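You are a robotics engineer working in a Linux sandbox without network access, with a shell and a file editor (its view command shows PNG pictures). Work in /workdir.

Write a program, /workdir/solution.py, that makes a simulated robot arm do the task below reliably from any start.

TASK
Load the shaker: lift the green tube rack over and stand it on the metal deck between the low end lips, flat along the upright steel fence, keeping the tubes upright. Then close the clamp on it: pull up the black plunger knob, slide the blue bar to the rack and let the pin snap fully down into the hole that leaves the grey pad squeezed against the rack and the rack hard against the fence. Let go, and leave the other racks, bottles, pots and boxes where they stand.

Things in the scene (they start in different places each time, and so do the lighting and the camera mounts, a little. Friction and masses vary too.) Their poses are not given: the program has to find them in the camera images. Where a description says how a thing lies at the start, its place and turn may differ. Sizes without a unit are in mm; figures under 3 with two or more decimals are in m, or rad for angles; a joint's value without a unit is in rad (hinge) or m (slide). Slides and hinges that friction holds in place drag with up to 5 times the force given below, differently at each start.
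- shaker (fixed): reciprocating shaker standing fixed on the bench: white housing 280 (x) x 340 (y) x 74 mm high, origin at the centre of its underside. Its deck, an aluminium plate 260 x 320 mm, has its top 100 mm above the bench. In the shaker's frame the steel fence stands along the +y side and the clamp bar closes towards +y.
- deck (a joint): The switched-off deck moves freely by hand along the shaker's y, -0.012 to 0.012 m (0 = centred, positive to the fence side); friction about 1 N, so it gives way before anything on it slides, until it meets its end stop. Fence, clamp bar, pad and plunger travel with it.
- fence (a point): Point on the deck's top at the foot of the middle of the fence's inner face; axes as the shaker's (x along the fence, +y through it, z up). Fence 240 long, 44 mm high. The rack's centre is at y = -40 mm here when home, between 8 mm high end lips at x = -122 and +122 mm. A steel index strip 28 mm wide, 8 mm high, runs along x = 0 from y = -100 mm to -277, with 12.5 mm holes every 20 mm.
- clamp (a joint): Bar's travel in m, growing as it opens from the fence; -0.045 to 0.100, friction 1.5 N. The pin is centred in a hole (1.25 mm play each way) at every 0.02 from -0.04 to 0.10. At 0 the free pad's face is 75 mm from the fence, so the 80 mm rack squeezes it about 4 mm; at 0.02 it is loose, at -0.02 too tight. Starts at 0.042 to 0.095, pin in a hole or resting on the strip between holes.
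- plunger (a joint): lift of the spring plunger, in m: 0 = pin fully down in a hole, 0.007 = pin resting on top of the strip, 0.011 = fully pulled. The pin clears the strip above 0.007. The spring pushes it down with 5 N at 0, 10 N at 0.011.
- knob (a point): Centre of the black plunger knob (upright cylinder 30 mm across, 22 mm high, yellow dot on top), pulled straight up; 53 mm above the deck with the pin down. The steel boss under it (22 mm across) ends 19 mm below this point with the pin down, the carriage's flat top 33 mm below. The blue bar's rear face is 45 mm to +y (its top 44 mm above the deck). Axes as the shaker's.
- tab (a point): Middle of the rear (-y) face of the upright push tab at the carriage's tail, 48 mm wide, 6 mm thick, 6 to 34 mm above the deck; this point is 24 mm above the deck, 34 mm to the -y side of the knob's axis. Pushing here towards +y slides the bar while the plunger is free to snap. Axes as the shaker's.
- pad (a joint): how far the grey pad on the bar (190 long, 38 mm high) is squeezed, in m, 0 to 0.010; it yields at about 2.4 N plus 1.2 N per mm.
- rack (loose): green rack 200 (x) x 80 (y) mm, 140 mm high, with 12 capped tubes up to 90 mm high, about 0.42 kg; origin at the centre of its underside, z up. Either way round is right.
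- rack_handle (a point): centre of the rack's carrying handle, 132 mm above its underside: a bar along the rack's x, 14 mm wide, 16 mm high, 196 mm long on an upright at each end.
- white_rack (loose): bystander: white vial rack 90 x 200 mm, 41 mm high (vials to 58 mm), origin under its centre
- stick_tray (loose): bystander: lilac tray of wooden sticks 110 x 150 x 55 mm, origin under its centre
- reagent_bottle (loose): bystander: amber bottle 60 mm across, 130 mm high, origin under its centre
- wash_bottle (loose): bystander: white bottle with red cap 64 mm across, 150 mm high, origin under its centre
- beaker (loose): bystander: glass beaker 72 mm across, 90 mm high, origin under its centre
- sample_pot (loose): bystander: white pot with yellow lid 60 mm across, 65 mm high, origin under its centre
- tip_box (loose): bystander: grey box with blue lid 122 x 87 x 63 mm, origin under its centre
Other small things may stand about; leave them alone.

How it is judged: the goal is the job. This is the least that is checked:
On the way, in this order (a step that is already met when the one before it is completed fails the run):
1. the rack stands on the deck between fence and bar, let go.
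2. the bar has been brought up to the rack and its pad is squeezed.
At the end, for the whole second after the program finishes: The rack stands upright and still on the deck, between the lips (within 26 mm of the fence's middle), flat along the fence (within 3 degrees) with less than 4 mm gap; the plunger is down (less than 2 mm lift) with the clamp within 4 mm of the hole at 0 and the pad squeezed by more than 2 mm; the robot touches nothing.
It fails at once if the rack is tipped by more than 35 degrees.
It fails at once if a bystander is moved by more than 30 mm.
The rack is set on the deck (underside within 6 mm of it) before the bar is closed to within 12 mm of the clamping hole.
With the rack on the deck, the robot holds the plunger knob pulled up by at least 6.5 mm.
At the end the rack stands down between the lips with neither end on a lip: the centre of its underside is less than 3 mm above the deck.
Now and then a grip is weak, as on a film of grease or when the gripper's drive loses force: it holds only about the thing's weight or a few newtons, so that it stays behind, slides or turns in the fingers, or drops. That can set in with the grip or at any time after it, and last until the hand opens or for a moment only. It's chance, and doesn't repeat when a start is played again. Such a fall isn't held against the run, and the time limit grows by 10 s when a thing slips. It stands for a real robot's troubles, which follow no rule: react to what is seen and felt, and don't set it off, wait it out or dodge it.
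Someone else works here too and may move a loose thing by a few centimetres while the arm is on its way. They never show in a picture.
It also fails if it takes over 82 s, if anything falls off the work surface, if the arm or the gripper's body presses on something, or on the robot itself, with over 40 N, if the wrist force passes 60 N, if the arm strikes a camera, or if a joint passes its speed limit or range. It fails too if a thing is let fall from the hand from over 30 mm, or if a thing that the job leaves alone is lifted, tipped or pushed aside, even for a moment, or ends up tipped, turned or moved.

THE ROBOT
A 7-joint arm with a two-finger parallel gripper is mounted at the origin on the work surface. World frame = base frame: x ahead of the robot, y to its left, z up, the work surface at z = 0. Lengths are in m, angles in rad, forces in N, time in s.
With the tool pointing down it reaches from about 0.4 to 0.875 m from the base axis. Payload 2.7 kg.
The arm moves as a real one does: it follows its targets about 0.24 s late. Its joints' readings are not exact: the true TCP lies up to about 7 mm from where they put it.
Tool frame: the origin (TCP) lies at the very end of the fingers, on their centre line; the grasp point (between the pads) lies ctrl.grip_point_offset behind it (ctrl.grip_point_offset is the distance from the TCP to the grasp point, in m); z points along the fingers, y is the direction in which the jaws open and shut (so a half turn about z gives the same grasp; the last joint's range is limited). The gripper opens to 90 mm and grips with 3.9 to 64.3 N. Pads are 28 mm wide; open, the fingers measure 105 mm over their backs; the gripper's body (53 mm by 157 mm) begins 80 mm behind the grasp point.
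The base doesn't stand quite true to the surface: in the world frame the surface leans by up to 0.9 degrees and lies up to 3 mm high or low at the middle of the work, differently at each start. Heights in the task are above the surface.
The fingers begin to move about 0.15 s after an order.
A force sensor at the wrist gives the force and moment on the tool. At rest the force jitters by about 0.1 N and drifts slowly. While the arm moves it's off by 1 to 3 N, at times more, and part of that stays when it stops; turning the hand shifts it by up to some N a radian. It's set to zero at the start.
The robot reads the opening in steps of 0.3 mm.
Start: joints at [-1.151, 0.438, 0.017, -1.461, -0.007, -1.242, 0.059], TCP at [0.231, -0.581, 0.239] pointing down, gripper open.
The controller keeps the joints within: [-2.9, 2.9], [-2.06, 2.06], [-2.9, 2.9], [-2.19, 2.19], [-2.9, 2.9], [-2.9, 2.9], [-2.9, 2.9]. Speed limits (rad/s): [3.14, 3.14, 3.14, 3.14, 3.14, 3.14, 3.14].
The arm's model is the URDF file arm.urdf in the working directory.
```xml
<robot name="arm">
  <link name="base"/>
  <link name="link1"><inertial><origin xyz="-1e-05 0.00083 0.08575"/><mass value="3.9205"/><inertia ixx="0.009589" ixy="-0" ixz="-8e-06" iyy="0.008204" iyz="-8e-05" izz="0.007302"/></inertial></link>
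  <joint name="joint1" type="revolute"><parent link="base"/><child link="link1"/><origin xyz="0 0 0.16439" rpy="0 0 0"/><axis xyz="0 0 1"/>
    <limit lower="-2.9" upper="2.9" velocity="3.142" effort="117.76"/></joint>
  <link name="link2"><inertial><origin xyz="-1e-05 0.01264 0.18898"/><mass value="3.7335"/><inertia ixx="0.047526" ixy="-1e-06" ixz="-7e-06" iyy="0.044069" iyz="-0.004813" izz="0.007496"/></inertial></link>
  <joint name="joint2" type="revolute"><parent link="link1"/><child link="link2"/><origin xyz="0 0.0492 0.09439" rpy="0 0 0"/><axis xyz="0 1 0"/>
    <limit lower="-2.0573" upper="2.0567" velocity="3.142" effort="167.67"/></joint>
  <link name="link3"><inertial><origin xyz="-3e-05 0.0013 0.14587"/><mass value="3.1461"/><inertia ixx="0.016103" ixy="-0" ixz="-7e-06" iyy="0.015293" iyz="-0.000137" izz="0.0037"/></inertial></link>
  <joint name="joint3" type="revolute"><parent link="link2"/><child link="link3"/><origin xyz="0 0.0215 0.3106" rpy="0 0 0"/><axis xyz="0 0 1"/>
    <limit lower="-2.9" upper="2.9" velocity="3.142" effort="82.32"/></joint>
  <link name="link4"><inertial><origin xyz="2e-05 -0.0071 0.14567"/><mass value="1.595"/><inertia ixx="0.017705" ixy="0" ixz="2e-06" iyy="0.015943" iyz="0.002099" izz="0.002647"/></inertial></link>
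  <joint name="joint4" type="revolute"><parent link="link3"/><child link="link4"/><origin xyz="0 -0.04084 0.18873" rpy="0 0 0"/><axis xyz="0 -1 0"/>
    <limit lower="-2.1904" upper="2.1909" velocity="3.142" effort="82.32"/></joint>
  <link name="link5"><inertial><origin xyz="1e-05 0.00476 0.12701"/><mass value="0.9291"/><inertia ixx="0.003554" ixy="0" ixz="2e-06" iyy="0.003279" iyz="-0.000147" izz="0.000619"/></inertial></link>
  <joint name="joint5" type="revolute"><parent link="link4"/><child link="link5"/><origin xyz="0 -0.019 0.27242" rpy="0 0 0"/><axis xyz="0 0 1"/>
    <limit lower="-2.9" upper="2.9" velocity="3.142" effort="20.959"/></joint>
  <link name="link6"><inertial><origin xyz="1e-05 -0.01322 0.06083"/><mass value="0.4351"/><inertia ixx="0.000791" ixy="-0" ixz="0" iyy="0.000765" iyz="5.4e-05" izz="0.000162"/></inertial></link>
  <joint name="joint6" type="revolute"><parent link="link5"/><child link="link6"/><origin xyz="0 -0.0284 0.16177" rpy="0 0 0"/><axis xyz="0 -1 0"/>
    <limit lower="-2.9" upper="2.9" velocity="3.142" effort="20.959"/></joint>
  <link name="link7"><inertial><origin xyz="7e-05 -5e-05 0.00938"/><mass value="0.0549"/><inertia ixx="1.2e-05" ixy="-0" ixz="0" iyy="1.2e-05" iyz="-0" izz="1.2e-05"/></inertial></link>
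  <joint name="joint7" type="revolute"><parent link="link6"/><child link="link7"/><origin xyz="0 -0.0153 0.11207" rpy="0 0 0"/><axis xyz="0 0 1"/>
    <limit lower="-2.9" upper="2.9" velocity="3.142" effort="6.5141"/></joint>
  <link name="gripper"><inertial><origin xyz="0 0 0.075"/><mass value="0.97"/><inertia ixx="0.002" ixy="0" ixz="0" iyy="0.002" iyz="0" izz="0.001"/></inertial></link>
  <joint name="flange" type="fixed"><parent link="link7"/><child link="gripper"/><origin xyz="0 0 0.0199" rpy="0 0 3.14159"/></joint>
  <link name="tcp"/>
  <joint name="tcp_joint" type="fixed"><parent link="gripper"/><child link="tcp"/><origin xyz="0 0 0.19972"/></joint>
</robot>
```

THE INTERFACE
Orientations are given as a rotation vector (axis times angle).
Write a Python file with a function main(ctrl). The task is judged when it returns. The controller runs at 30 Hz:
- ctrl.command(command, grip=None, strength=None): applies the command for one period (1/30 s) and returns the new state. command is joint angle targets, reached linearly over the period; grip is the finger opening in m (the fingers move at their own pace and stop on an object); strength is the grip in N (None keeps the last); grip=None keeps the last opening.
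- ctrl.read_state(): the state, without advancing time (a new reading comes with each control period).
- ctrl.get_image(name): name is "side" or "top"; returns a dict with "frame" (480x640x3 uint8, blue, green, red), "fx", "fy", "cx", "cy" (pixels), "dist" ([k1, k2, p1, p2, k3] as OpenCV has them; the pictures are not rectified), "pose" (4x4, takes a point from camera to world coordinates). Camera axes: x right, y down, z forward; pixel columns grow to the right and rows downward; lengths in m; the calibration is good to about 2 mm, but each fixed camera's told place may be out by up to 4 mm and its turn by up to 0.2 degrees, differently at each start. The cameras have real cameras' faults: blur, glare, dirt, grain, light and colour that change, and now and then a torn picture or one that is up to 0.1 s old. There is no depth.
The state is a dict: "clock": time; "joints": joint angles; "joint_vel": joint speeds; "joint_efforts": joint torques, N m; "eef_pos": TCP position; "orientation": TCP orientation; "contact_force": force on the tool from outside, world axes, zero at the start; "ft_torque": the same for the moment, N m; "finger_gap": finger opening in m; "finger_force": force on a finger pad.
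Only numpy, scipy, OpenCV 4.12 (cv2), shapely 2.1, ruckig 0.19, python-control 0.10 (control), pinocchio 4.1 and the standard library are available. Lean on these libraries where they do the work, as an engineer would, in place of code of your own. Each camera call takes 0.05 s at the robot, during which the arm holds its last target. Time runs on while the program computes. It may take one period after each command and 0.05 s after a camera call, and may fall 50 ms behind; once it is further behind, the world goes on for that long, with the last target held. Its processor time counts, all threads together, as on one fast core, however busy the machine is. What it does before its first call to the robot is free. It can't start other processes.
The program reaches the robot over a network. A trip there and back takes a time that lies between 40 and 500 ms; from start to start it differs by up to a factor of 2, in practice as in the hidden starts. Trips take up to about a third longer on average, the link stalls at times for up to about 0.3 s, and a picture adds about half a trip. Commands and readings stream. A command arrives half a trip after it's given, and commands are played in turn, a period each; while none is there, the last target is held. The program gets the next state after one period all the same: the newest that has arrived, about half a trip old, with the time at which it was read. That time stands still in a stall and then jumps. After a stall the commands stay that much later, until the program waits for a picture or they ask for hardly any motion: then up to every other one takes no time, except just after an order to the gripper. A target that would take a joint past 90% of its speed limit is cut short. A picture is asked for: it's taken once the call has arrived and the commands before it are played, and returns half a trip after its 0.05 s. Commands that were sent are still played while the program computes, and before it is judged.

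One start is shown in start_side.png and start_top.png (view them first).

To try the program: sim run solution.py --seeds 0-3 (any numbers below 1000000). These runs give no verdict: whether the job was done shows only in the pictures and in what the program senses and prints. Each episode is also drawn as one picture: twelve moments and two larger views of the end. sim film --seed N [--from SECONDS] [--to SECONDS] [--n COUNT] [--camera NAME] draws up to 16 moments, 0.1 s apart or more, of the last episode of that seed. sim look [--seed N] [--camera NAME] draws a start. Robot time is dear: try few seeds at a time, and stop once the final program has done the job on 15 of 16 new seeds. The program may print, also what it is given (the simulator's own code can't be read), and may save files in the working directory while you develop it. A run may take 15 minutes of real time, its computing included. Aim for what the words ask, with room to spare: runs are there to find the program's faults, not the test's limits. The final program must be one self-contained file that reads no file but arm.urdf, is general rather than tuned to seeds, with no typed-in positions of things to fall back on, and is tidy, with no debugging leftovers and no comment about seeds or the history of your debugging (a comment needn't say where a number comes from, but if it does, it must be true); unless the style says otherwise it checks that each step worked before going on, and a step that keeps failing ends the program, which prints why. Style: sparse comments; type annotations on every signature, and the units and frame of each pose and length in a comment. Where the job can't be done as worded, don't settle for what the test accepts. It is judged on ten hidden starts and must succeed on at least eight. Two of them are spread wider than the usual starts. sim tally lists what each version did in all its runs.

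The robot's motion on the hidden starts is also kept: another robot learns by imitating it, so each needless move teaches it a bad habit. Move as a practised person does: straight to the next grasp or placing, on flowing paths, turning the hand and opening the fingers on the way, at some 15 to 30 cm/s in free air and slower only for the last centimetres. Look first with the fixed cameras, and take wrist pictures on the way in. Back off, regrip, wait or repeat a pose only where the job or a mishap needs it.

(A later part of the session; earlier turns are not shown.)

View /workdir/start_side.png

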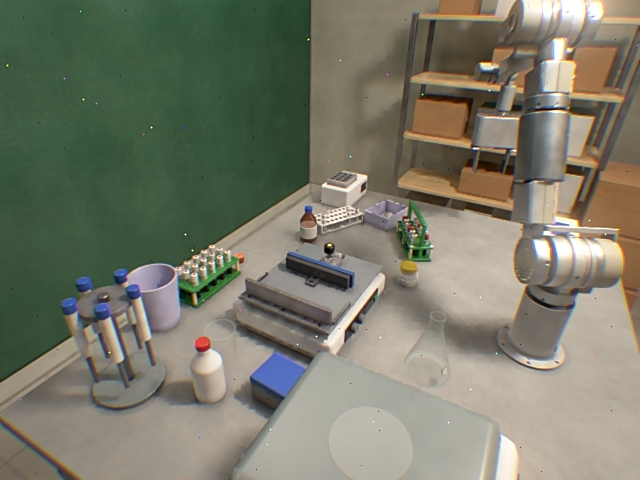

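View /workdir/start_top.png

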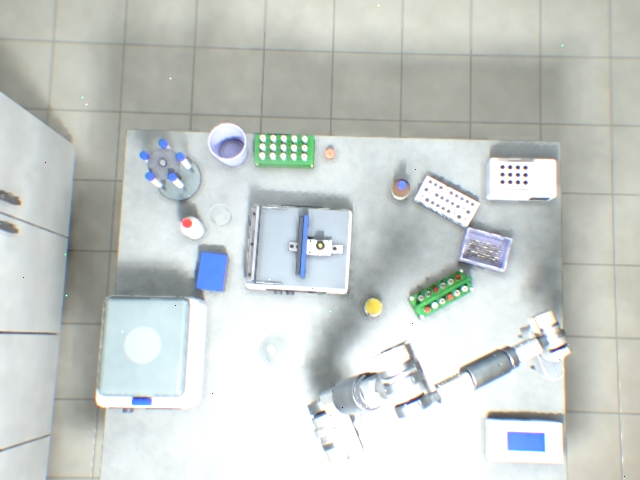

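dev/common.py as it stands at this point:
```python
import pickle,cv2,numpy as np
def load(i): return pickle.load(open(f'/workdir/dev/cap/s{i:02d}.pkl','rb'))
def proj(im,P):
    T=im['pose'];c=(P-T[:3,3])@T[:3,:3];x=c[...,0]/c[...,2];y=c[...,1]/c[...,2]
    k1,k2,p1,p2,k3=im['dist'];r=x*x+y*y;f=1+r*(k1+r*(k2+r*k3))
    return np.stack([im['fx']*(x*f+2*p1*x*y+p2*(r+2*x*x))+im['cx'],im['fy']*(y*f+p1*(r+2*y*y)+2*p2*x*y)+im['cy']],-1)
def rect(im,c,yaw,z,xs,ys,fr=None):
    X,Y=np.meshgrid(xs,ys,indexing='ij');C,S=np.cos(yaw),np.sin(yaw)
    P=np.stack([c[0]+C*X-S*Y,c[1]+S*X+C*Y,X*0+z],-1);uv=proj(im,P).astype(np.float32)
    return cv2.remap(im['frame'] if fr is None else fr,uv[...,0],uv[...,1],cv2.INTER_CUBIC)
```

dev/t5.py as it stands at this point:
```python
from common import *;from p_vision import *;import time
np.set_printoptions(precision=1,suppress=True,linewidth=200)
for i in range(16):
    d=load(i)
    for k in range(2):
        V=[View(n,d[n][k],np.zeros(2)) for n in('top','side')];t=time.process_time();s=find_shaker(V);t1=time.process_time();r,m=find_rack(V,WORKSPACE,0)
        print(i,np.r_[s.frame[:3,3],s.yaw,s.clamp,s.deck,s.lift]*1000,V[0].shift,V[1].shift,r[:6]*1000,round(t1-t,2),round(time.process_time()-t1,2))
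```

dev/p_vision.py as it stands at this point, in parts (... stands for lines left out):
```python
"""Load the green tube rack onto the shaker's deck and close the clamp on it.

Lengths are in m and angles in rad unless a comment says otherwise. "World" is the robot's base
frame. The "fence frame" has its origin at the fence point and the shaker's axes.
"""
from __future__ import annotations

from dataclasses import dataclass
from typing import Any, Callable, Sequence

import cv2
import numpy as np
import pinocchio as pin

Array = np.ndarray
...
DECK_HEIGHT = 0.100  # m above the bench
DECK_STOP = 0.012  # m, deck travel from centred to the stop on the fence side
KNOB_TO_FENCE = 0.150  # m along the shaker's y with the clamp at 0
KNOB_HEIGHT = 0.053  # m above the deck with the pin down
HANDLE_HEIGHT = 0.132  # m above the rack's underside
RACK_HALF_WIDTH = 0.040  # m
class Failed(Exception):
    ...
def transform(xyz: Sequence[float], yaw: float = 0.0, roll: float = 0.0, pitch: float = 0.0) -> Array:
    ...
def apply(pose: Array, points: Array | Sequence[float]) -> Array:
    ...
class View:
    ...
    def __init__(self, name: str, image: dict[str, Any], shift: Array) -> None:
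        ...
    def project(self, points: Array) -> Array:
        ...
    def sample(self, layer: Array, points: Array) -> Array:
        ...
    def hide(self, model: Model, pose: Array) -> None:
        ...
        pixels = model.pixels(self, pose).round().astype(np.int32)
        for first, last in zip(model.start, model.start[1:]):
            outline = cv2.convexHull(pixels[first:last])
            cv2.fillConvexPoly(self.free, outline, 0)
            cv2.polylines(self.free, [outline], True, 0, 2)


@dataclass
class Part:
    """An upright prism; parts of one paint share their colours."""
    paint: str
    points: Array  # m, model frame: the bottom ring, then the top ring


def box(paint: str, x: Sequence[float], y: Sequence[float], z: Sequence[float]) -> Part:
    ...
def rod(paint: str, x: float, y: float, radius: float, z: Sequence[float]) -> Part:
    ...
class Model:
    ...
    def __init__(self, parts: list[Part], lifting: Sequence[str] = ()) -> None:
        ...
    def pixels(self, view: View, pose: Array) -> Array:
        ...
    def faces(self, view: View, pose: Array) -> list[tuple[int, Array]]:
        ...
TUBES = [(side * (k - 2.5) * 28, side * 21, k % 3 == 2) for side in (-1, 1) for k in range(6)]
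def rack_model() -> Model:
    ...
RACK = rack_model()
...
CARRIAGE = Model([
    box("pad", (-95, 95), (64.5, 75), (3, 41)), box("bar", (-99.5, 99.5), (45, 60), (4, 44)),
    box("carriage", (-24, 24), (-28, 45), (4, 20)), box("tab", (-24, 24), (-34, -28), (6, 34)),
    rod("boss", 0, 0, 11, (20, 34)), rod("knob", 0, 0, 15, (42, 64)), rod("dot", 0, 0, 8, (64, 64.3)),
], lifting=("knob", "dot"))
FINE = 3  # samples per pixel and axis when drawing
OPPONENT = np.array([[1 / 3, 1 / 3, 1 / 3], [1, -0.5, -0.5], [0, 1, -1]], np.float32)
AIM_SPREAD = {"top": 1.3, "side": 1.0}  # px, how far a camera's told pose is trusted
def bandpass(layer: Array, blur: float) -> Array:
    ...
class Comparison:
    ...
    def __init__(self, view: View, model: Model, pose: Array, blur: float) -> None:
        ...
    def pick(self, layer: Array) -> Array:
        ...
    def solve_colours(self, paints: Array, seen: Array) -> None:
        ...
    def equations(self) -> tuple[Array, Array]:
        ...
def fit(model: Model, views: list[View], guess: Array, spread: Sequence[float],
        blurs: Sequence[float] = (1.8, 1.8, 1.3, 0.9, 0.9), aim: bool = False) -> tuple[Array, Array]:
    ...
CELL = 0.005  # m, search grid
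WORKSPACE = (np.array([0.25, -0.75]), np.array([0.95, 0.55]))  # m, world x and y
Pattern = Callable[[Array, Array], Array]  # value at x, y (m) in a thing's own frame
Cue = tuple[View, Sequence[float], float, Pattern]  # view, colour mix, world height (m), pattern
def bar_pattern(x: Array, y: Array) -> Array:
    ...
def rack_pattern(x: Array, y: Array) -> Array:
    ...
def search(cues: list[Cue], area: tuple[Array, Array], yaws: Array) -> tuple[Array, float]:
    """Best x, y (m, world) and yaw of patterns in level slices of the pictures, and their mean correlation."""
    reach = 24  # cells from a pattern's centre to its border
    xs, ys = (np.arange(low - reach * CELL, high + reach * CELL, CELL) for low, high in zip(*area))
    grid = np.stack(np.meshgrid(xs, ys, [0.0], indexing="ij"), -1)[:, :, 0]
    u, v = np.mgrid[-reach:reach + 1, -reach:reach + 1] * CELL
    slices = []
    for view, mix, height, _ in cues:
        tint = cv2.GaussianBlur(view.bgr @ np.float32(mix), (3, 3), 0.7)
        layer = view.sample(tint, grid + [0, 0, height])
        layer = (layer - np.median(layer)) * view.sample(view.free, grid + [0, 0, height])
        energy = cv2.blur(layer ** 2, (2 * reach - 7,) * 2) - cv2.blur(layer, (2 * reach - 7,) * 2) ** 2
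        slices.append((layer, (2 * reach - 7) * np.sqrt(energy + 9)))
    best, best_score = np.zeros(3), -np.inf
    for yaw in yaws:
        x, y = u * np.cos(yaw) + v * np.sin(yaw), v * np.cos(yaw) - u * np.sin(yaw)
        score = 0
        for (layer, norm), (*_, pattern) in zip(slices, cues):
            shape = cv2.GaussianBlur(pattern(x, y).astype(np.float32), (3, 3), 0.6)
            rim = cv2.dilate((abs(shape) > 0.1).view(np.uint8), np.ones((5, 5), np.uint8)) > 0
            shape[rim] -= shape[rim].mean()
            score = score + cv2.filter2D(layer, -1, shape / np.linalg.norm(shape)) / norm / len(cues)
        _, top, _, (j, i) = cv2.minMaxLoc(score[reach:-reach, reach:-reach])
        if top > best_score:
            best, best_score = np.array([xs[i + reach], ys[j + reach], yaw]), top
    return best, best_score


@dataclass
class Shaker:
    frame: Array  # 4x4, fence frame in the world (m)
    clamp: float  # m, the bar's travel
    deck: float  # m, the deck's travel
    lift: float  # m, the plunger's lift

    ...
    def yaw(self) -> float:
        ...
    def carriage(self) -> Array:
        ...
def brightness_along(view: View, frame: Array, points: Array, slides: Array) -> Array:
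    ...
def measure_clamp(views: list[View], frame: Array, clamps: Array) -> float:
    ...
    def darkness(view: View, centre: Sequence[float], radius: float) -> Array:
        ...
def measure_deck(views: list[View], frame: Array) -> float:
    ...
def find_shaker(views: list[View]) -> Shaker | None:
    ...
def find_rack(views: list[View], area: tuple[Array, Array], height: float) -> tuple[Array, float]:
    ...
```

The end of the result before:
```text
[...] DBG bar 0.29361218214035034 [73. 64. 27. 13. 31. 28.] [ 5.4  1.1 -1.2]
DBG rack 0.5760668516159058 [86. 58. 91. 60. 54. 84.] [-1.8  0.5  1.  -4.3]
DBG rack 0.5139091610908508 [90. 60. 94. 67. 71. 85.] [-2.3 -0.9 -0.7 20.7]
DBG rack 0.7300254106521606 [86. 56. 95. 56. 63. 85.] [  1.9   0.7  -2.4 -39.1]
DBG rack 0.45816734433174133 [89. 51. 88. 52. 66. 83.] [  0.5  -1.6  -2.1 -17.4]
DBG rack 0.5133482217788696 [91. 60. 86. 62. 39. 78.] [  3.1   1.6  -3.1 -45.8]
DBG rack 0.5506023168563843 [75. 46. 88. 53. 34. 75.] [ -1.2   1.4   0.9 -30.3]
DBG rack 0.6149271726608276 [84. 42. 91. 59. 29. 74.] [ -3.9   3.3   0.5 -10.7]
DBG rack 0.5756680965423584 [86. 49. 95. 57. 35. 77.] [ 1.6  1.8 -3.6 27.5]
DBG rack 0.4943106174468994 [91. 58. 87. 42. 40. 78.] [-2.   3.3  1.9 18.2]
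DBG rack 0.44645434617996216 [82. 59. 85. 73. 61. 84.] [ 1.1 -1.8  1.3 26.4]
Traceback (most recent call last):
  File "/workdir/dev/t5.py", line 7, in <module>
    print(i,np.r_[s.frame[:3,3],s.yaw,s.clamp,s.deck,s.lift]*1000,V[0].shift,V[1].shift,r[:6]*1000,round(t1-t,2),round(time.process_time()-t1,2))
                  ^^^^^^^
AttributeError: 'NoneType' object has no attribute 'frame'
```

```bash
cd /workdir/dev; export OPENBLAS_NUM_THREADS=1; cat > t6.py <<'E'
from common import *;from p_vision import *;import cProfile,pstats
d=load(1);V=[View(n,d[n][0],np.zeros(2)) for n in('top','side')]
cProfile.run('find_shaker(V);find_rack(V,WORKSPACE,0)','pr');pstats.Stats('pr').sort_stats('tottime').print_stats(14)
d=load(9);o=[]
for n in('top','side'):
    f=d[n][0]['frame'];o.append(np.hstack([f,cv2.cvtColor(np.clip(128+cv2.GaussianBlur(f[...,0].astype(float)-f[...,2],(3,3),.7),0,255).astype(np.uint8),8)]))
cv2.imwrite('a.png',np.vstack(o))
E
python t6.py | cut -c1-150
```

View /workdir/dev/a.png

```text
DBG bar 0.5883891582489014 [65. 88. 80. 63. 95. 75.] [ 0.1 -5.9 -0.7]
DBG rack 0.5139091610908508 [90. 60. 94. 67. 71. 85.] [-2.3 -0.9 -0.7 20.7]
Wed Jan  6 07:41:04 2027    pr

         62378 function calls (62326 primitive calls) in 3.921 seconds

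   Ordered by: internal time
   List reduced from 519 to 14 due to restriction <14>

   ncalls  tottime  percall  cumtime  percall filename:lineno(function)
      106    3.107    0.029    3.107    0.029 {filter2D}
      248    0.102    0.000    0.117    0.000 /workdir/dev/p_vision.py:55(project)
        2    0.073    0.037    3.397    1.698 /workdir/dev/p_vision.py:295(search)
       24    0.071    0.003    0.194    0.008 /workdir/dev/p_vision.py:222(equations)
       24    0.048    0.002    0.143    0.006 /workdir/dev/p_vision.py:206(solve_colours)
       24    0.040    0.002    0.055    0.002 /workdir/dev/p_vision.py:340(brightness_along)
      620    0.040    0.000    0.040    0.000 {GaussianBlur}
      584    0.030    0.000    0.030    0.000 {method 'reduce' of 'numpy.ufunc' objects}
       30    0.026    0.001    0.027    0.001 /workdir/dev/p_vision.py:288(rack_pattern)
      518    0.026    0.000    0.026    0.000 {blur}
      462    0.023    0.000    0.023    0.000 {resize}
       24    0.023    0.001    0.062    0.003 /workdir/dev/p_vision.py:112(faces)
       24    0.015    0.001    0.250    0.010 /workdir/dev/p_vision.py:181(__init__)
```

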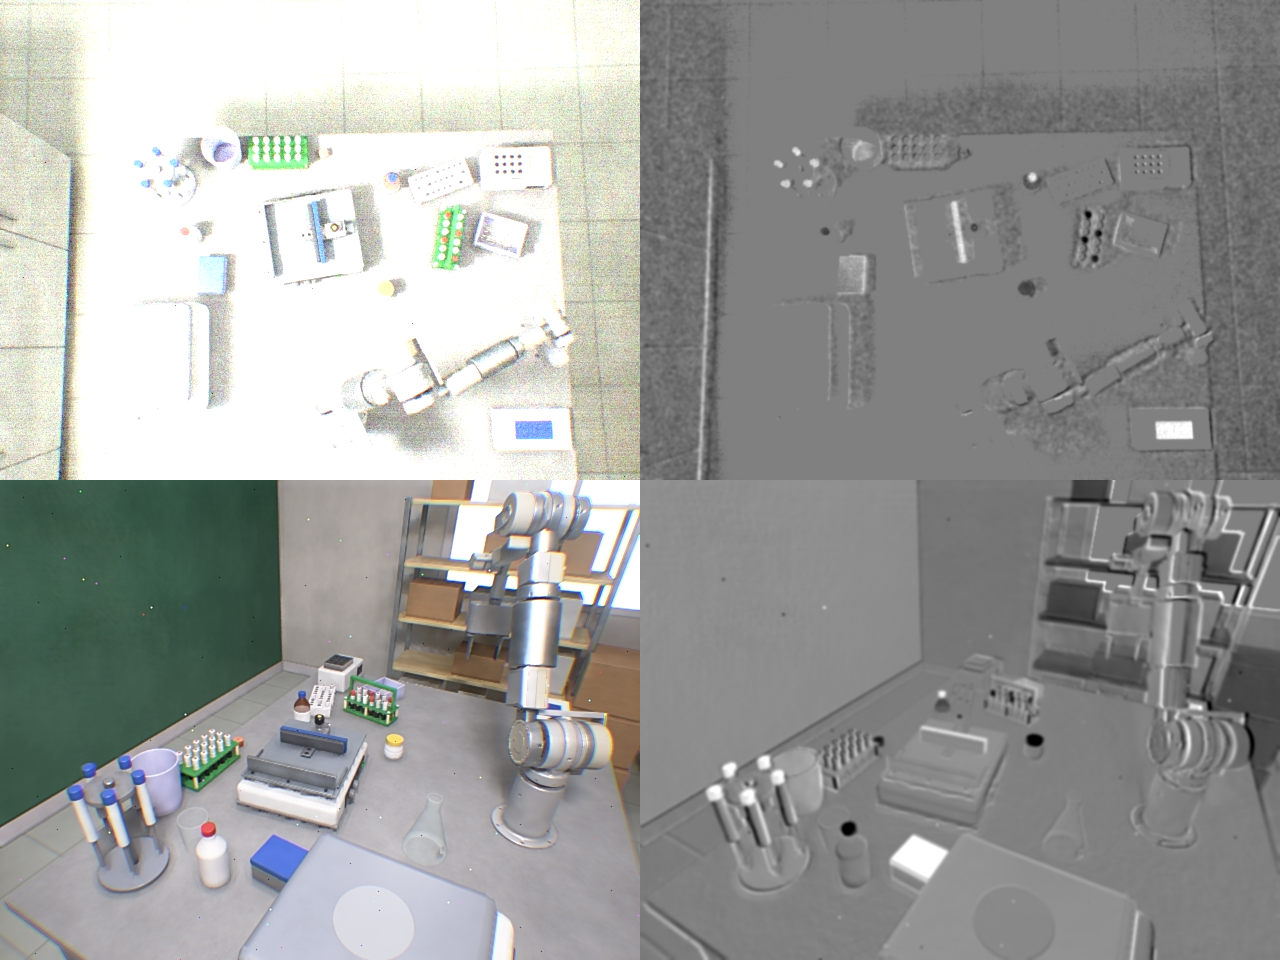

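```bash
cd /workdir/dev; export OPENBLAS_NUM_THREADS=1; python - <<'E'
s=open('p_vision.py').read()
a=s.index("    slices = []");b=s.index("@dataclass\nclass Shaker")
s=s[:a]+'''    slices = []
    for view, mix, height, _ in cues:
        tint = cv2.GaussianBlur(view.bgr @ np.float32(mix), (3, 3), 0.7)
        layer = view.sample(tint, grid + [0, 0, height])
        layer = (layer - np.median(layer)) * view.sample(view.free, grid + [0, 0, height])
        window = (2 * reach - 7,) * 2
        variance = cv2.blur(layer ** 2, window) - cv2.blur(layer, window) ** 2
        slices.append((layer, window[0] * np.sqrt(variance + 25)[reach:-reach, reach:-reach]))
    best, best_score = np.zeros(3), -np.inf
    for yaw in yaws:
        x, y = u * np.cos(yaw) + v * np.sin(yaw), v * np.cos(yaw) - u * np.sin(yaw)
        score = 0
        for (layer, norm), (view, _, _, pattern) in zip(slices, cues):
            shape = cv2.GaussianBlur(pattern(x, y).astype(np.float32), (3, 3), 0.6)
            rim = cv2.dilate((abs(shape) > 0.1).view(np.uint8), np.ones((5, 5), np.uint8)) > 0
            shape[rim] -= shape[rim].mean()
            likeness = cv2.matchTemplate(layer, shape / np.linalg.norm(shape), cv2.TM_CCORR) / norm
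            if view.name == "side":  # its slanted look shifts the slice with any error in height
                likeness = 0.2 * likeness + 0.8 * cv2.dilate(likeness, np.ones((7, 5), np.uint8))
            score = score + likeness / len(cues)
        _, top, _, (j, i) = cv2.minMaxLoc(score)
        if top > best_score:
            best, best_score = np.array([xs[i + reach], ys[j + reach], yaw]), top
    return best, best_score


'''+s[b:]
open('p_vision.py','w').write(s)
E
python t6.py | cut -c1-150 | head -14; python t5.py > o.txt; grep -v DBG o.txt; grep "DBG bar" o.txt | awk 'NR%2';  grep "DBG rack" o.txt | awk 'NR%2'
```

```text
DBG bar 0.5730723142623901 [65. 88. 80. 63. 95. 75.] [ 0.1 -5.9 -0.7]
DBG rack 0.5195464491844177 [90. 60. 94. 67. 71. 85.] [-2.3 -0.9 -0.7 20.7]
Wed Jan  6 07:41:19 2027    pr

         62591 function calls (62539 primitive calls) in 1.112 seconds

   Ordered by: internal time
   List reduced from 519 to 14 due to restriction <14>

   ncalls  tottime  percall  cumtime  percall filename:lineno(function)
      106    0.189    0.002    0.189    0.002 {matchTemplate}
      248    0.115    0.000    0.133    0.001 /workdir/dev/p_vision.py:55(project)
       24    0.087    0.004    0.235    0.010 /workdir/dev/p_vision.py:222(equations)
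        2    0.068    0.034    0.503    0.252 /workdir/dev/p_vision.py:295(search)
0 [530.6 279.5 100.5 227.   43.    0.5   6.8] [-1.9  0.6] [ 0.2 -0.4] [  543.2  -289.4     1.1 -1470.4    -3.3     5.2] 0.43 0.42
0 [530.5 279.4 100.5 227.   43.    0.5   6.7] [-2.   0.6] [ 0.2 -0.4] [  543.2  -289.4     1.1 -1470.2    -3.4     5.6] 0.45 0.34
1 [581.5 280.1  99.3  35.7  53.5   9.5   6.9] [-1.6 -0.4] [0.6 0.8] [ 582.7 -195.9   -0.7  -84.     0.2    2.7] 0.34 0.41
1 [581.5 280.1  99.3  35.7  53.5   9.5   6.9] [-1.6 -0.4] [0.6 0.8] [ 582.7 -195.9   -0.7  -84.     0.5    2.6] 0.38 0.45
2 [528.7 237.4  98.3  38.2  48.    3.5   6.9] [1.1 0. ] [0.  0.1] [  476.9  -274.3    -2.4 -1295.7     8.      6.2] 0.4 0.4
2 [528.3 237.8  98.4  38.6  48.    3.    7.1] [ 1.2 -0. ] [0. 0.] [  476.7  -273.8    -2.4 -1295.1     8.5     6.1] 0.38 0.37
3 [ 579.7  228.2   98.2 -205.    76.5   -6.     7.8] [-0.3  0.1] [0.3 1. ] [ 545.5 -326.6   -2.1 -226.9    2.2   -4.9] 0.35 0.4
3 [ 579.5  228.6   98.2 -204.3   76.5   -6.     7.7] [-0.3  0.1] [0.4 0.9] [ 545.5 -326.5   -2.3 -226.4    2.5   -5.1] 0.47 0.53
4 [ 593.5  252.1   99.5 -109.1   94.5   -9.     5.8] [-1.2  0.9] [-0.1  0.6] [  508.   -388.3    -3.1 -1511.8    11.1     3. ] 0.38 0.42
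4 [ 593.4  252.2   99.6 -109.2   94.5   -9.     6. ] [-1.2  0.8] [-0.1  0.6] [  507.9  -388.2    -3.  -1511.9    11.2     3. ] 0.4 0.44
5 [ 616.   254.9   99.7 -209.8   71.5   10.5    7.5] [0.  1.1] [-0.8  0.7] [ 553.8 -398.8    0.8 -554.3   -3.6    5. ] 0.47 0.52
5 [ 615.9  254.1   99.6 -211.2   71.     9.     9.2] [-0.1  1.1] [-0.6  0.6] [ 554.1 -399.1    0.1 -555.    -2.     3.1] 0.42 0.53
6 [572.4 237.8  99.9 -55.4  48.5   3.    7.9] [-0.3  0.8] [-0.5  0.1] [  426.1  -216.7     0.5 -1162.5    -7.7     0.8] 0.4 0.44
6 [572.4 237.5 100.  -55.8  48.    3.    7.8] [-0.4  0.8] [-0.4  0.1] [  425.8  -216.7     0.5 -1161.9    -8.5     0.5] 0.41 0.45
7 [ 588.5  274.4   99.2 -134.6   66.5    4.5    7.1] [-0.2  0.8] [-0.1 -0.1] [ 466.6 -193.2   -3.6 1284.1   -6.2  -10.1] 0.49 0.5
7 [ 588.4  274.3   99.3 -134.8   66.5    4.5    7.2] [-0.3  0.8] [-0.1 -0.1] [ 466.5 -193.3   -3.5 1284.    -5.9  -10.2] 0.47 0.56
8 [530.9 265.8 100.1 147.   67.5 -10.5   7.5] [-0.5 -0.5] [ 0.3 -0. ] [ 568.  -206.7    1.9  855.9   -4.7   -2.6] 0.59 0.55
8 [530.8 266.2 100.3 146.6  67.5 -10.    7.5] [-0.3 -0.5] [ 0.3 -0.1] [ 567.8 -206.3    2.1  855.9   -4.6   -2.4] 0.49 0.54
9 [566.3 237.4  99.9 152.4  76.   -3.   -0.7] [ 0.1 -0.7] [0.2 0.5] [ 573.4 -367.9   -4.7 -181.    -4.8    7.3] 0.49 0.5
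9 [566.  236.9  99.9 153.6  75.5 -12.   -0.6] [ 0.1 -0.5] [0.1 0.5] [ 573.7 -368.2   -4.9 -179.6   -5.9    6.8] 0.35 0.38
10 [ 611.   227.4  100.2 -175.    92.5   -1.     7.5] [-0.7  0.2] [-0.4  1. ] [ 440.6 -430.8    1.4 -146.6   -2.3   10.3] 0.44 0.4
10 [ 611.1  227.3  100.1 -175.3   92.5   -1.     7.4] [-0.7  0.1] [-0.4  0.9] [ 440.6 -430.7    1.2 -146.7   -1.4    9.9] 0.48 0.46
11 [ 568.4  256.    98.4 -233.1   73.5    7.     7.6] [0.5 2.4] [-0.9 -0. ] [ 408.1 -274.7   -0.6 -940.9   -1.1    0.1] 0.52 0.43
11 [ 569.3  255.6   99.  -238.    73.5    9.     7.4] [0.4 2.2] [-1.   0.1] [ 407.4 -275.3   -1.3 -942.3   -0.     0.5] 0.47 0.53
12 [ 568.2  288.7   99.8 -162.2   87.5   10.     8.6] [-0.1  0. ] [ 0.  -0.2] [ 513.4 -454.5    2.7  251.1    3.4   -8.2] 0.47 0.45
12 [ 568.5  288.3   99.7 -161.9   87.5   10.     8.5] [-0.3  0.1] [ 0.1 -0.2] [ 513.6 -454.6    2.7  251.2    2.8   -8.2] 0.42 0.47
13 [ 601.8  274.3   99.3 -111.6   94.5   10.     7.7] [-1.8 -0.3] [0.5 1.2] [ 429.8 -215.7    1.7 -445.3  -10.     6.8] 0.53 0.56
13 [ 601.8  273.6   99.2 -111.3   94.     9.5    7.6] [-1.8 -0.3] [0.5 1.2] [ 429.8 -215.8    1.7 -445.1  -11.6    6.6] 0.43 0.54
14 [554.1 242.5 100.2 181.4  72.   -1.    6.6] [0.3 0.5] [-0.3 -0.5] [ 419.5 -378.7    1.4 1052.7   -9.4   -0.1] 0.5 0.55
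14 [554.1 242.5 100.2 181.8  72.   -1.    6.4] [0.3 0.5] [-0.3 -0.5] [ 419.6 -378.8    1.3 1052.   -10.     0.3] 0.37 0.32
15 [ 596.3  266.9   99.4 -228.1   93.5   -2.5    6.1] [-0.1 -0.1] [-0.   0.4] [ 462.8 -246.5   -3.7  560.    -5.1   -0.9] 0.3 0.52
15 [ 596.1  266.9   99.3 -227.5   93.5   -2.5    6.1] [-0.2 -0.1] [-0.   0.4] [ 462.8 -246.7   -3.8  559.7   -5.5   -0.3] 0.44 0.27
DBG bar 0.6177711486816406 [67. 97. 95. 67. 94. 88.] [-1.9 -7.2  0.5]
DBG bar 0.5730723142623901 [65. 88. 80. 63. 95. 75.] [ 0.1 -5.9 -0.7]
DBG bar 0.5858626961708069 [68. 97. 92. 49. 93. 86.] [-2.4  1.9 -1.7]
DBG bar 0.6154466271400452 [59. 95. 77. 58. 94. 83.] [-0.5 -2.2 -1.8]
DBG bar 0.6299161911010742 [69. 97. 95. 55. 95. 88.] [ 4.2 -4.  -0.5]
DBG bar 0.6191984415054321 [66. 97. 95. 35. 89. 79.] [ 5.8 -0.4 -0.3]
DBG bar 0.5701351165771484 [68. 96. 80. 66. 93. 81.] [ 5.  -3.  -0.1]
DBG bar 0.651186466217041 [70. 97. 96. 57. 94. 87.] [ 6.8 -3.2 -0.8]
DBG bar 0.5860921144485474 [65. 94. 88. 56. 94. 65.] [-4.6 -2.4  0.1]
DBG bar 0.4837591052055359 [43. 80. 79. 47. 93. 92.] [-1.7 -4.  -0.1]
DBG bar 0.6124607920646667 [68. 97. 96. 58. 94. 90.] [ 1.1 -4.4  0.2]
DBG bar 0.5890190601348877 [65. 94. 83. 45. 93. 89.] [ 7.7 -0.1 -1.6]
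DBG bar 0.5542369484901428 [57. 96. 92. 60. 80. 43.] [-2.8  1.3 -0.2]
DBG bar 0.5876100659370422 [65. 94. 71. 63. 95. 85.] [ 1.9 -6.7 -0.7]
DBG bar 0.571236789226532 [46. 97. 93. 45. 88. 72.] [-1.8  0.5  0.2]
DBG bar 0.5663628578186035 [63. 96. 92. 49. 79. 56.] [-2.9  1.1 -0.6]
DBG rack 0.5661023259162903 [86. 59. 91. 60. 54. 84.] [-1.8  0.6  1.1 -4.3]
DBG rack 0.5195464491844177 [90. 60. 94. 67. 71. 85.] [-2.3 -0.9 -0.7 20.7]
DBG rack 0.7173010110855103 [86. 56. 95. 56. 63. 85.] [  1.9   0.7  -2.4 -39.1]
DBG rack 0.4751349687576294 [89. 51. 88. 52. 66. 83.] [  0.5  -1.6  -2.1 -17.4]
DBG rack 0.5126987099647522 [91. 60. 86. 62. 39. 78.] [  3.    1.7  -3.1 -45.8]
DBG rack 0.5432120561599731 [75. 47. 88. 54. 33. 75.] [ -1.2   1.2   0.8 -30.7]
DBG rack 0.6007751226425171 [83. 41. 91. 59. 29. 74.] [  1.1  -1.7   0.5 -10.6]
DBG rack 0.5914618968963623 [86. 49. 95. 57. 35. 77.] [ 1.6  1.8 -3.6 27.5]
DBG rack 0.4790232181549072 [91. 58. 87. 42. 40. 78.] [-2.   3.3  1.9 18.2]
DBG rack 0.4179408848285675 [81. 67. 81. 67. 60. 86.] [-1.6 -2.9 -4.7 28.4]
DBG rack 0.41078007221221924 [88. 48. 85. 69. 35. 76.] [  0.6   4.2   1.4 -41.9]
DBG rack 0.5991275310516357 [44. 45. 61. 59. 33. 75.] [-1.9  0.3 -0.6  1.6]
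DBG rack 0.40334969758987427 [56. 31. 71. 65. 21. 67.] [ -1.6   5.5   2.7 -63.1]
DBG rack 0.5421640276908875 [78. 48. 91. 55. 38. 67.] [ -0.2  -0.7   1.7 -26.4]
DBG rack 0.5459858179092407 [82. 49. 91. 65. 28. 77.] [-0.5  1.3  1.4  5.5]
DBG rack 0.4889434576034546 [67. 40. 94. 49. 22. 79.] [-2.2 -1.5 -3.7 36.4]
```

```bash
cd /workdir/dev; mkdir -p log; cat > p_arm.py <<'E'


# ---------------------------------------------------------------- the arm

PERIOD = 1 / 30  # s
FAST = 0.28  # m/s in free air
TURN_RATE = 1.3  # rad/s
DOWN = np.diag([1.0, -1.0, -1.0])
Leg = tuple[Sequence[float], float]  # TCP x, y, z (m, world) and yaw to go to, and the speed (m/s)
Guard = Callable[[], bool]


class Arm:
    """Streams smooth paths for the downward-pointing hand; a hand pose is TCP x, y, z (m, world) and yaw."""

    def __init__(self, ctrl: Any) -> None:
        self.model = pin.buildModelFromUrdf("arm.urdf")
        self.data = self.model.createData()
        self.tcp = self.model.getFrameId("tcp")
        self.ctrl = ctrl
        self.state = ctrl.read_state()
        self.forces = deque([self.state["contact_force"]], maxlen=4)
        self.joints = np.array(self.state["joints"])
        self.target = self.pose
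        self.opening, self.strength = 0.09, 40.0

    @property
    def pose(self) -> Array:
        """Hand pose as the joints tell it."""
        axes = pin.exp3(np.asarray(self.state["orientation"]))
        return np.r_[self.state["eef_pos"], np.arctan2(axes[1, 0], axes[0, 0])]

    @property
    def force(self) -> Array:
        """Smoothed wrist force (N, world axes)."""
        return np.mean(self.forces, 0)

    @property
    def gap(self) -> float:
        return self.state["finger_gap"]

    def solve(self, pose: Array) -> Array:
        """Joint angles for a hand pose, near the last ones and with the elbow upright."""
        joints = self.joints.copy()
        axes = transform((0, 0, 0), pose[3])[:3, :3] @ DOWN
        for _ in range(3):
            slope = pin.computeFrameJacobian(self.model, self.data, joints, self.tcp, pin.LOCAL_WORLD_ALIGNED)
            pin.framesForwardKinematics(self.model, self.data, joints)
            now = self.data.oMf[self.tcp]
            error = np.r_[pose[:3] - now.translation, pin.log3(axes @ now.rotation.T), -0.02 * joints[2]]
            joints += np.linalg.solve(np.vstack([slope, np.eye(7)[2]]), error)
        return joints

    def step(self, pose: Array) -> None:
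        self.target, self.joints = pose, self.solve(pose)
        self.state = self.ctrl.command(self.joints, grip=self.opening, strength=self.strength)
        self.forces.append(self.state["contact_force"])

    def hold(self, seconds: float, until: Guard = lambda: False) -> bool:
        """Stay put for a time; True if the condition ended it."""
        for _ in range(round(seconds / PERIOD)):
            self.step(self.target)
            if until():
                return True
        return False

    def settle(self, guard: Guard = lambda: False) -> bool:
        """Wait for the arm to catch up with its target; True if the guard ended it."""
        def arrived() -> bool:
            return np.linalg.norm(self.pose[:3] - self.target[:3]) < 0.004 and np.abs(self.state["joint_vel"]).max() < 0.015
        return self.hold(1.0, lambda: guard() or arrived()) and guard()

    def move(self, legs: list[Leg], guard: Guard = lambda: False, ease: float = 0.3) -> bool:
        """Run through the legs, rounding corners and speed changes over ease (s); True if the guard ended it."""
        poses = np.array([self.target] + [pose for pose, _ in legs])
        spans = [max(np.linalg.norm(change[:3]) / speed, abs(change[3]) / TURN_RATE, 1e-3)
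                 for change, (_, speed) in zip(np.diff(poses, axis=0), legs)]
        times = np.r_[0, np.cumsum(spans)]
        window = np.hanning(2 * round(ease / PERIOD) + 1)
        ticks = np.arange(2 - len(window), times[-1] / PERIOD + len(window) - 2) * PERIOD
        path = [np.convolve(np.interp(ticks, times, axis), window / window.sum(), "valid") for axis in poses.T]
        for pose in np.array(path).T:
            self.step(pose)
            if guard():
                return True
        return False
E
cat > logger.py <<'E'


import pickle as _pk, time as _tm, sys as _sys
class _Log:
    def __init__(s,c): s.c=c;s.rows=[];s.ims=[];s.grip_point_offset=c.grip_point_offset;s.last=None;s.notes=[]
    def read_state(s): s.last=s.c.read_state();return s.last
    def command(s,q,grip=None,strength=None):
        st=s.last=s.c.command(q,grip=grip,strength=strength);f=_sys._getframe(1);a=f.f_locals.get('self');names=[]
        while f and len(names)<6: names.append(f.f_code.co_name);f=f.f_back
        s.rows.append((st,np.array(a.target),grip,names));return st
    def get_image(s,n):
        im=s.c.get_image(n);s.ims.append((n,im,s.c.read_state(),len(s.rows)));return im
_main=main
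def main(ctrl):
    L=_Log(ctrl);import builtins;P=builtins.print
    def pr(*a,**k): P('%.1f'%(L.last['clock'] if L.last else 0),*a,**k)
    globals()['print']=pr;np.set_printoptions(precision=1,suppress=True,linewidth=200)
    try:_main(L)
    finally:
        tag='%08d'%(int(_tm.time()*1000)%10**8);P('LOG',tag)
        _pk.dump((L.rows,L.ims),open('/workdir/dev/log/%s.pkl'%tag,'wb'))
E
cat > p_trial.py <<'E'

def main(ctrl):
    arm=Arm(ctrl);sh={n:np.zeros(2) for n in('top','side')}
    look=lambda:[View(n,ctrl.get_image(n),sh[n]) for n in sh]
    V=look();s=find_shaker(V);sh={v.name:v.shift for v in V};r,m=find_rack(V,WORKSPACE,0)
    print(s.frame[:3,3]*1000,s.yaw,s.clamp,s.deck,r*1000)
    yaw=min((r[3]+k*np.pi for k in(-1,0,1)),key=lambda a:abs(a-arm.target[3])+abs(a-s.yaw))
    arm.opening=.07
    arm.move([((*r[:2],.19,yaw),FAST)]);arm.settle();look()
    arm.move([((*r[:2],.117,yaw),.1)]);arm.settle();arm.opening=0;arm.strength=50;arm.hold(1.2);print(arm.gap,arm.state['finger_force'],arm.force)
    at=lambda x,y,z:(*apply(s.frame,[x,y,z]),s.yaw)
    arm.move([((*r[:2],.30,yaw),FAST),(at(0,-.055,.215),FAST),(at(0,-.055,.175),.15)]);arm.settle();look();arm.hold(.3);print(arm.force)
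    arm.move([(at(0,-.05,.128),.06)]);arm.settle();f0=arm.force
    arm.move([(at(0,-.05,.10),.005)],lambda:arm.force[2]-f0[2]>10,.1);arm.hold(.6);print(arm.force,arm.pose*1000,arm.target*1000)
    arm.opening=.056;arm.hold(.7);k=-.15-s.clamp
    arm.move([(at(0,-.05,.17),FAST),(at(0,k,.17),FAST),(at(0,k,.085),.15)]);arm.settle();look()
    f0=arm.force
    if arm.move([(at(0,k,.043+s.lift),.03)],lambda:arm.force[2]-f0[2]>6):print('hit');return
    arm.settle();arm.opening=0;arm.strength=40;arm.hold(1);print(arm.gap,arm.force);f0=arm.force
    arm.move([(at(0,k,.07),.004)],lambda:arm.force[2]-f0[2]<-15,.1);arm.hold(.5);print(arm.force,arm.pose*1000)
    z=apply(np.linalg.inv(s.frame),arm.target[:3])[2]-.002
    arm.move([(at(0,k,z),.02)]);e=-.15+DECK_STOP-s.deck-.009
    arm.move([(at(0,e,z),.04)],lambda:arm.force[1]<-25);arm.settle();look()
    arm.move([(at(0,e,z-.002),.02)]);arm.opening=.066;arm.hold(.6)
    arm.move([(at(0,e-.007,z-.005),.03),(at(0,e-.007,z-.025),.02)],lambda:arm.force[2]>8);arm.settle();f0=arm.force
    arm.move([(arm.target+[*(s.frame[:3,1]*.035),0],.005)],lambda:arm.force[1]-f0[1]<-25,.1);arm.hold(.3);print(arm.force)
    p=arm.target-[*(s.frame[:3,1]*.007),0]
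    arm.move([(p,.03),(p+[0,0,.15,0],.2)]);arm.settle();look()
E
(sed 's/^from dataclasses/from collections import deque\nfrom dataclasses/' p_vision.py; cat p_arm.py p_trial.py logger.py) > trial.py; cd ..; sim run dev/trial.py --seeds 0-2
```

```text
seed 0: ran (48.93 s, 0.26 s of it while the program computed)
  peaks (forces smoothed over 0.04 s; joint_speed as a share of its limit): {'wrist_N': 54.61, 'joint_speed': 0.18}
  printed:
    0.0 DBG bar 0.5730723142623901 [65. 88. 80. 63. 95. 75.] [ 0.1 -5.9 -0.7]
    0.0 DBG rack 0.5195464491844177 [90. 60. 94. 67. 71. 85.] [-2.3 -0.9 -0.7 20.7]
    0.0 [581.5 280.1  99.3] 0.0357303002477646 0.05350000000000002 0.009500000000000022 [ 582.7 -195.9   -0.7  -84.     0.2    2.7    0. ]
    7.1 0.013992 11.10867977142334 [-3.3 -1.7 -0.6]
    11.4 [-3.4 -1.5  0.1]
    19.4 [-3.4 -1.3 -0.2] [583.3 230.  199.4  34.9] [583.3 230.1 199.3  35.7]
    26.2 0.029574 [-3.4 -0.5  1.4]
    30.4 [ 10.1   0.4 -23.4] [588.3  76.5 153.6  35.2]
    44.9 [ -1.7 -25.4   7.3]
    LOG 21453711
seed 1: ran (45.53 s, 0.28 s of it while the program computed)
  peaks (forces smoothed over 0.04 s; joint_speed as a share of its limit): {'wrist_N': 32.86, 'joint_speed': 0.21}
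  printed:
    0.0 DBG bar 0.6177711486816406 [67. 97. 95. 67. 94. 88.] [-1.9 -7.2  0.5]
    0.0 DBG rack 0.5661023259162903 [86. 59. 91. 60. 54. 84.] [-1.8  0.6  1.1 -4.3]
    0.0 [530.6 279.5 100.5] 0.22698573630103702 0.04300000000000001 0.0005000000000000143 [  543.2  -289.4     1.1 -1470.4    -3.3     5.2     0. ]
    7.0 0.013673999999999999 49.97812807559967 [-1.  -0.2  0.8]
    11.7 [ 0.7  2.7 -5. ]
    17.3 [-2.8  1.2 16.4] [543.  230.4 216.5 226.1] [541.8 230.8 212.7 227. ]
    24.0 0.029574 [2.  1.7 0.2]
    28.0 [ 14.8   4.1 -24.2] [573.7  91.2 154.6 226.4]
    41.5 [  4.1 -24.7   0.9]
    LOG 21432879
seed 2: ran (48.41 s, 0.28 s of it while the program computed)
  peaks (forces smoothed over 0.04 s; joint_speed as a share of its limit): {'wrist_N': 38.21, 'joint_speed': 0.17}; upsets: ['rack was moved 19 mm at 2.7 s']
  printed:
    0.0 DBG bar 0.6154466271400452 [59. 95. 77. 58. 94. 83.] [-0.5 -2.2 -1.8]
    0.0 DBG rack 0.4751349687576294 [89. 51. 88. 52. 66. 83.] [  0.5  -1.6  -2.1 -17.4]
    0.0 [579.7 228.2  98.2] -0.20498690359771432 0.07650000000000004 -0.0059999999999999915 [ 545.5 -326.6   -2.1 -226.9    2.2   -4.9    0. ]
    6.6 0.013992 9.316521137952805 [0.1 0.7 0.4]
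    11.1 [ 0.1  0.6 -0. ]
    19.0 [ 0.1  1.1 -0. ] [ 569.6  179.1  198.4 -204.8] [ 569.5  179.3  198.2 -205. ]
    25.7 0.029574 [-1.9 -1.1  5.1]
    29.1 [  9.2  -1.4 -13.3] [ 533.1    6.   153.2 -205.9]
    44.6 [-1.8 -5.6  4. ]
    LOG 21450843
seed 0 drawn, picture: /workdir/pics/film_19_0.png
seed 1 drawn, picture: /workdir/pics/film_19_1.png
seed 2 drawn, picture: /workdir/pics/film_19_2.png
3 run
```

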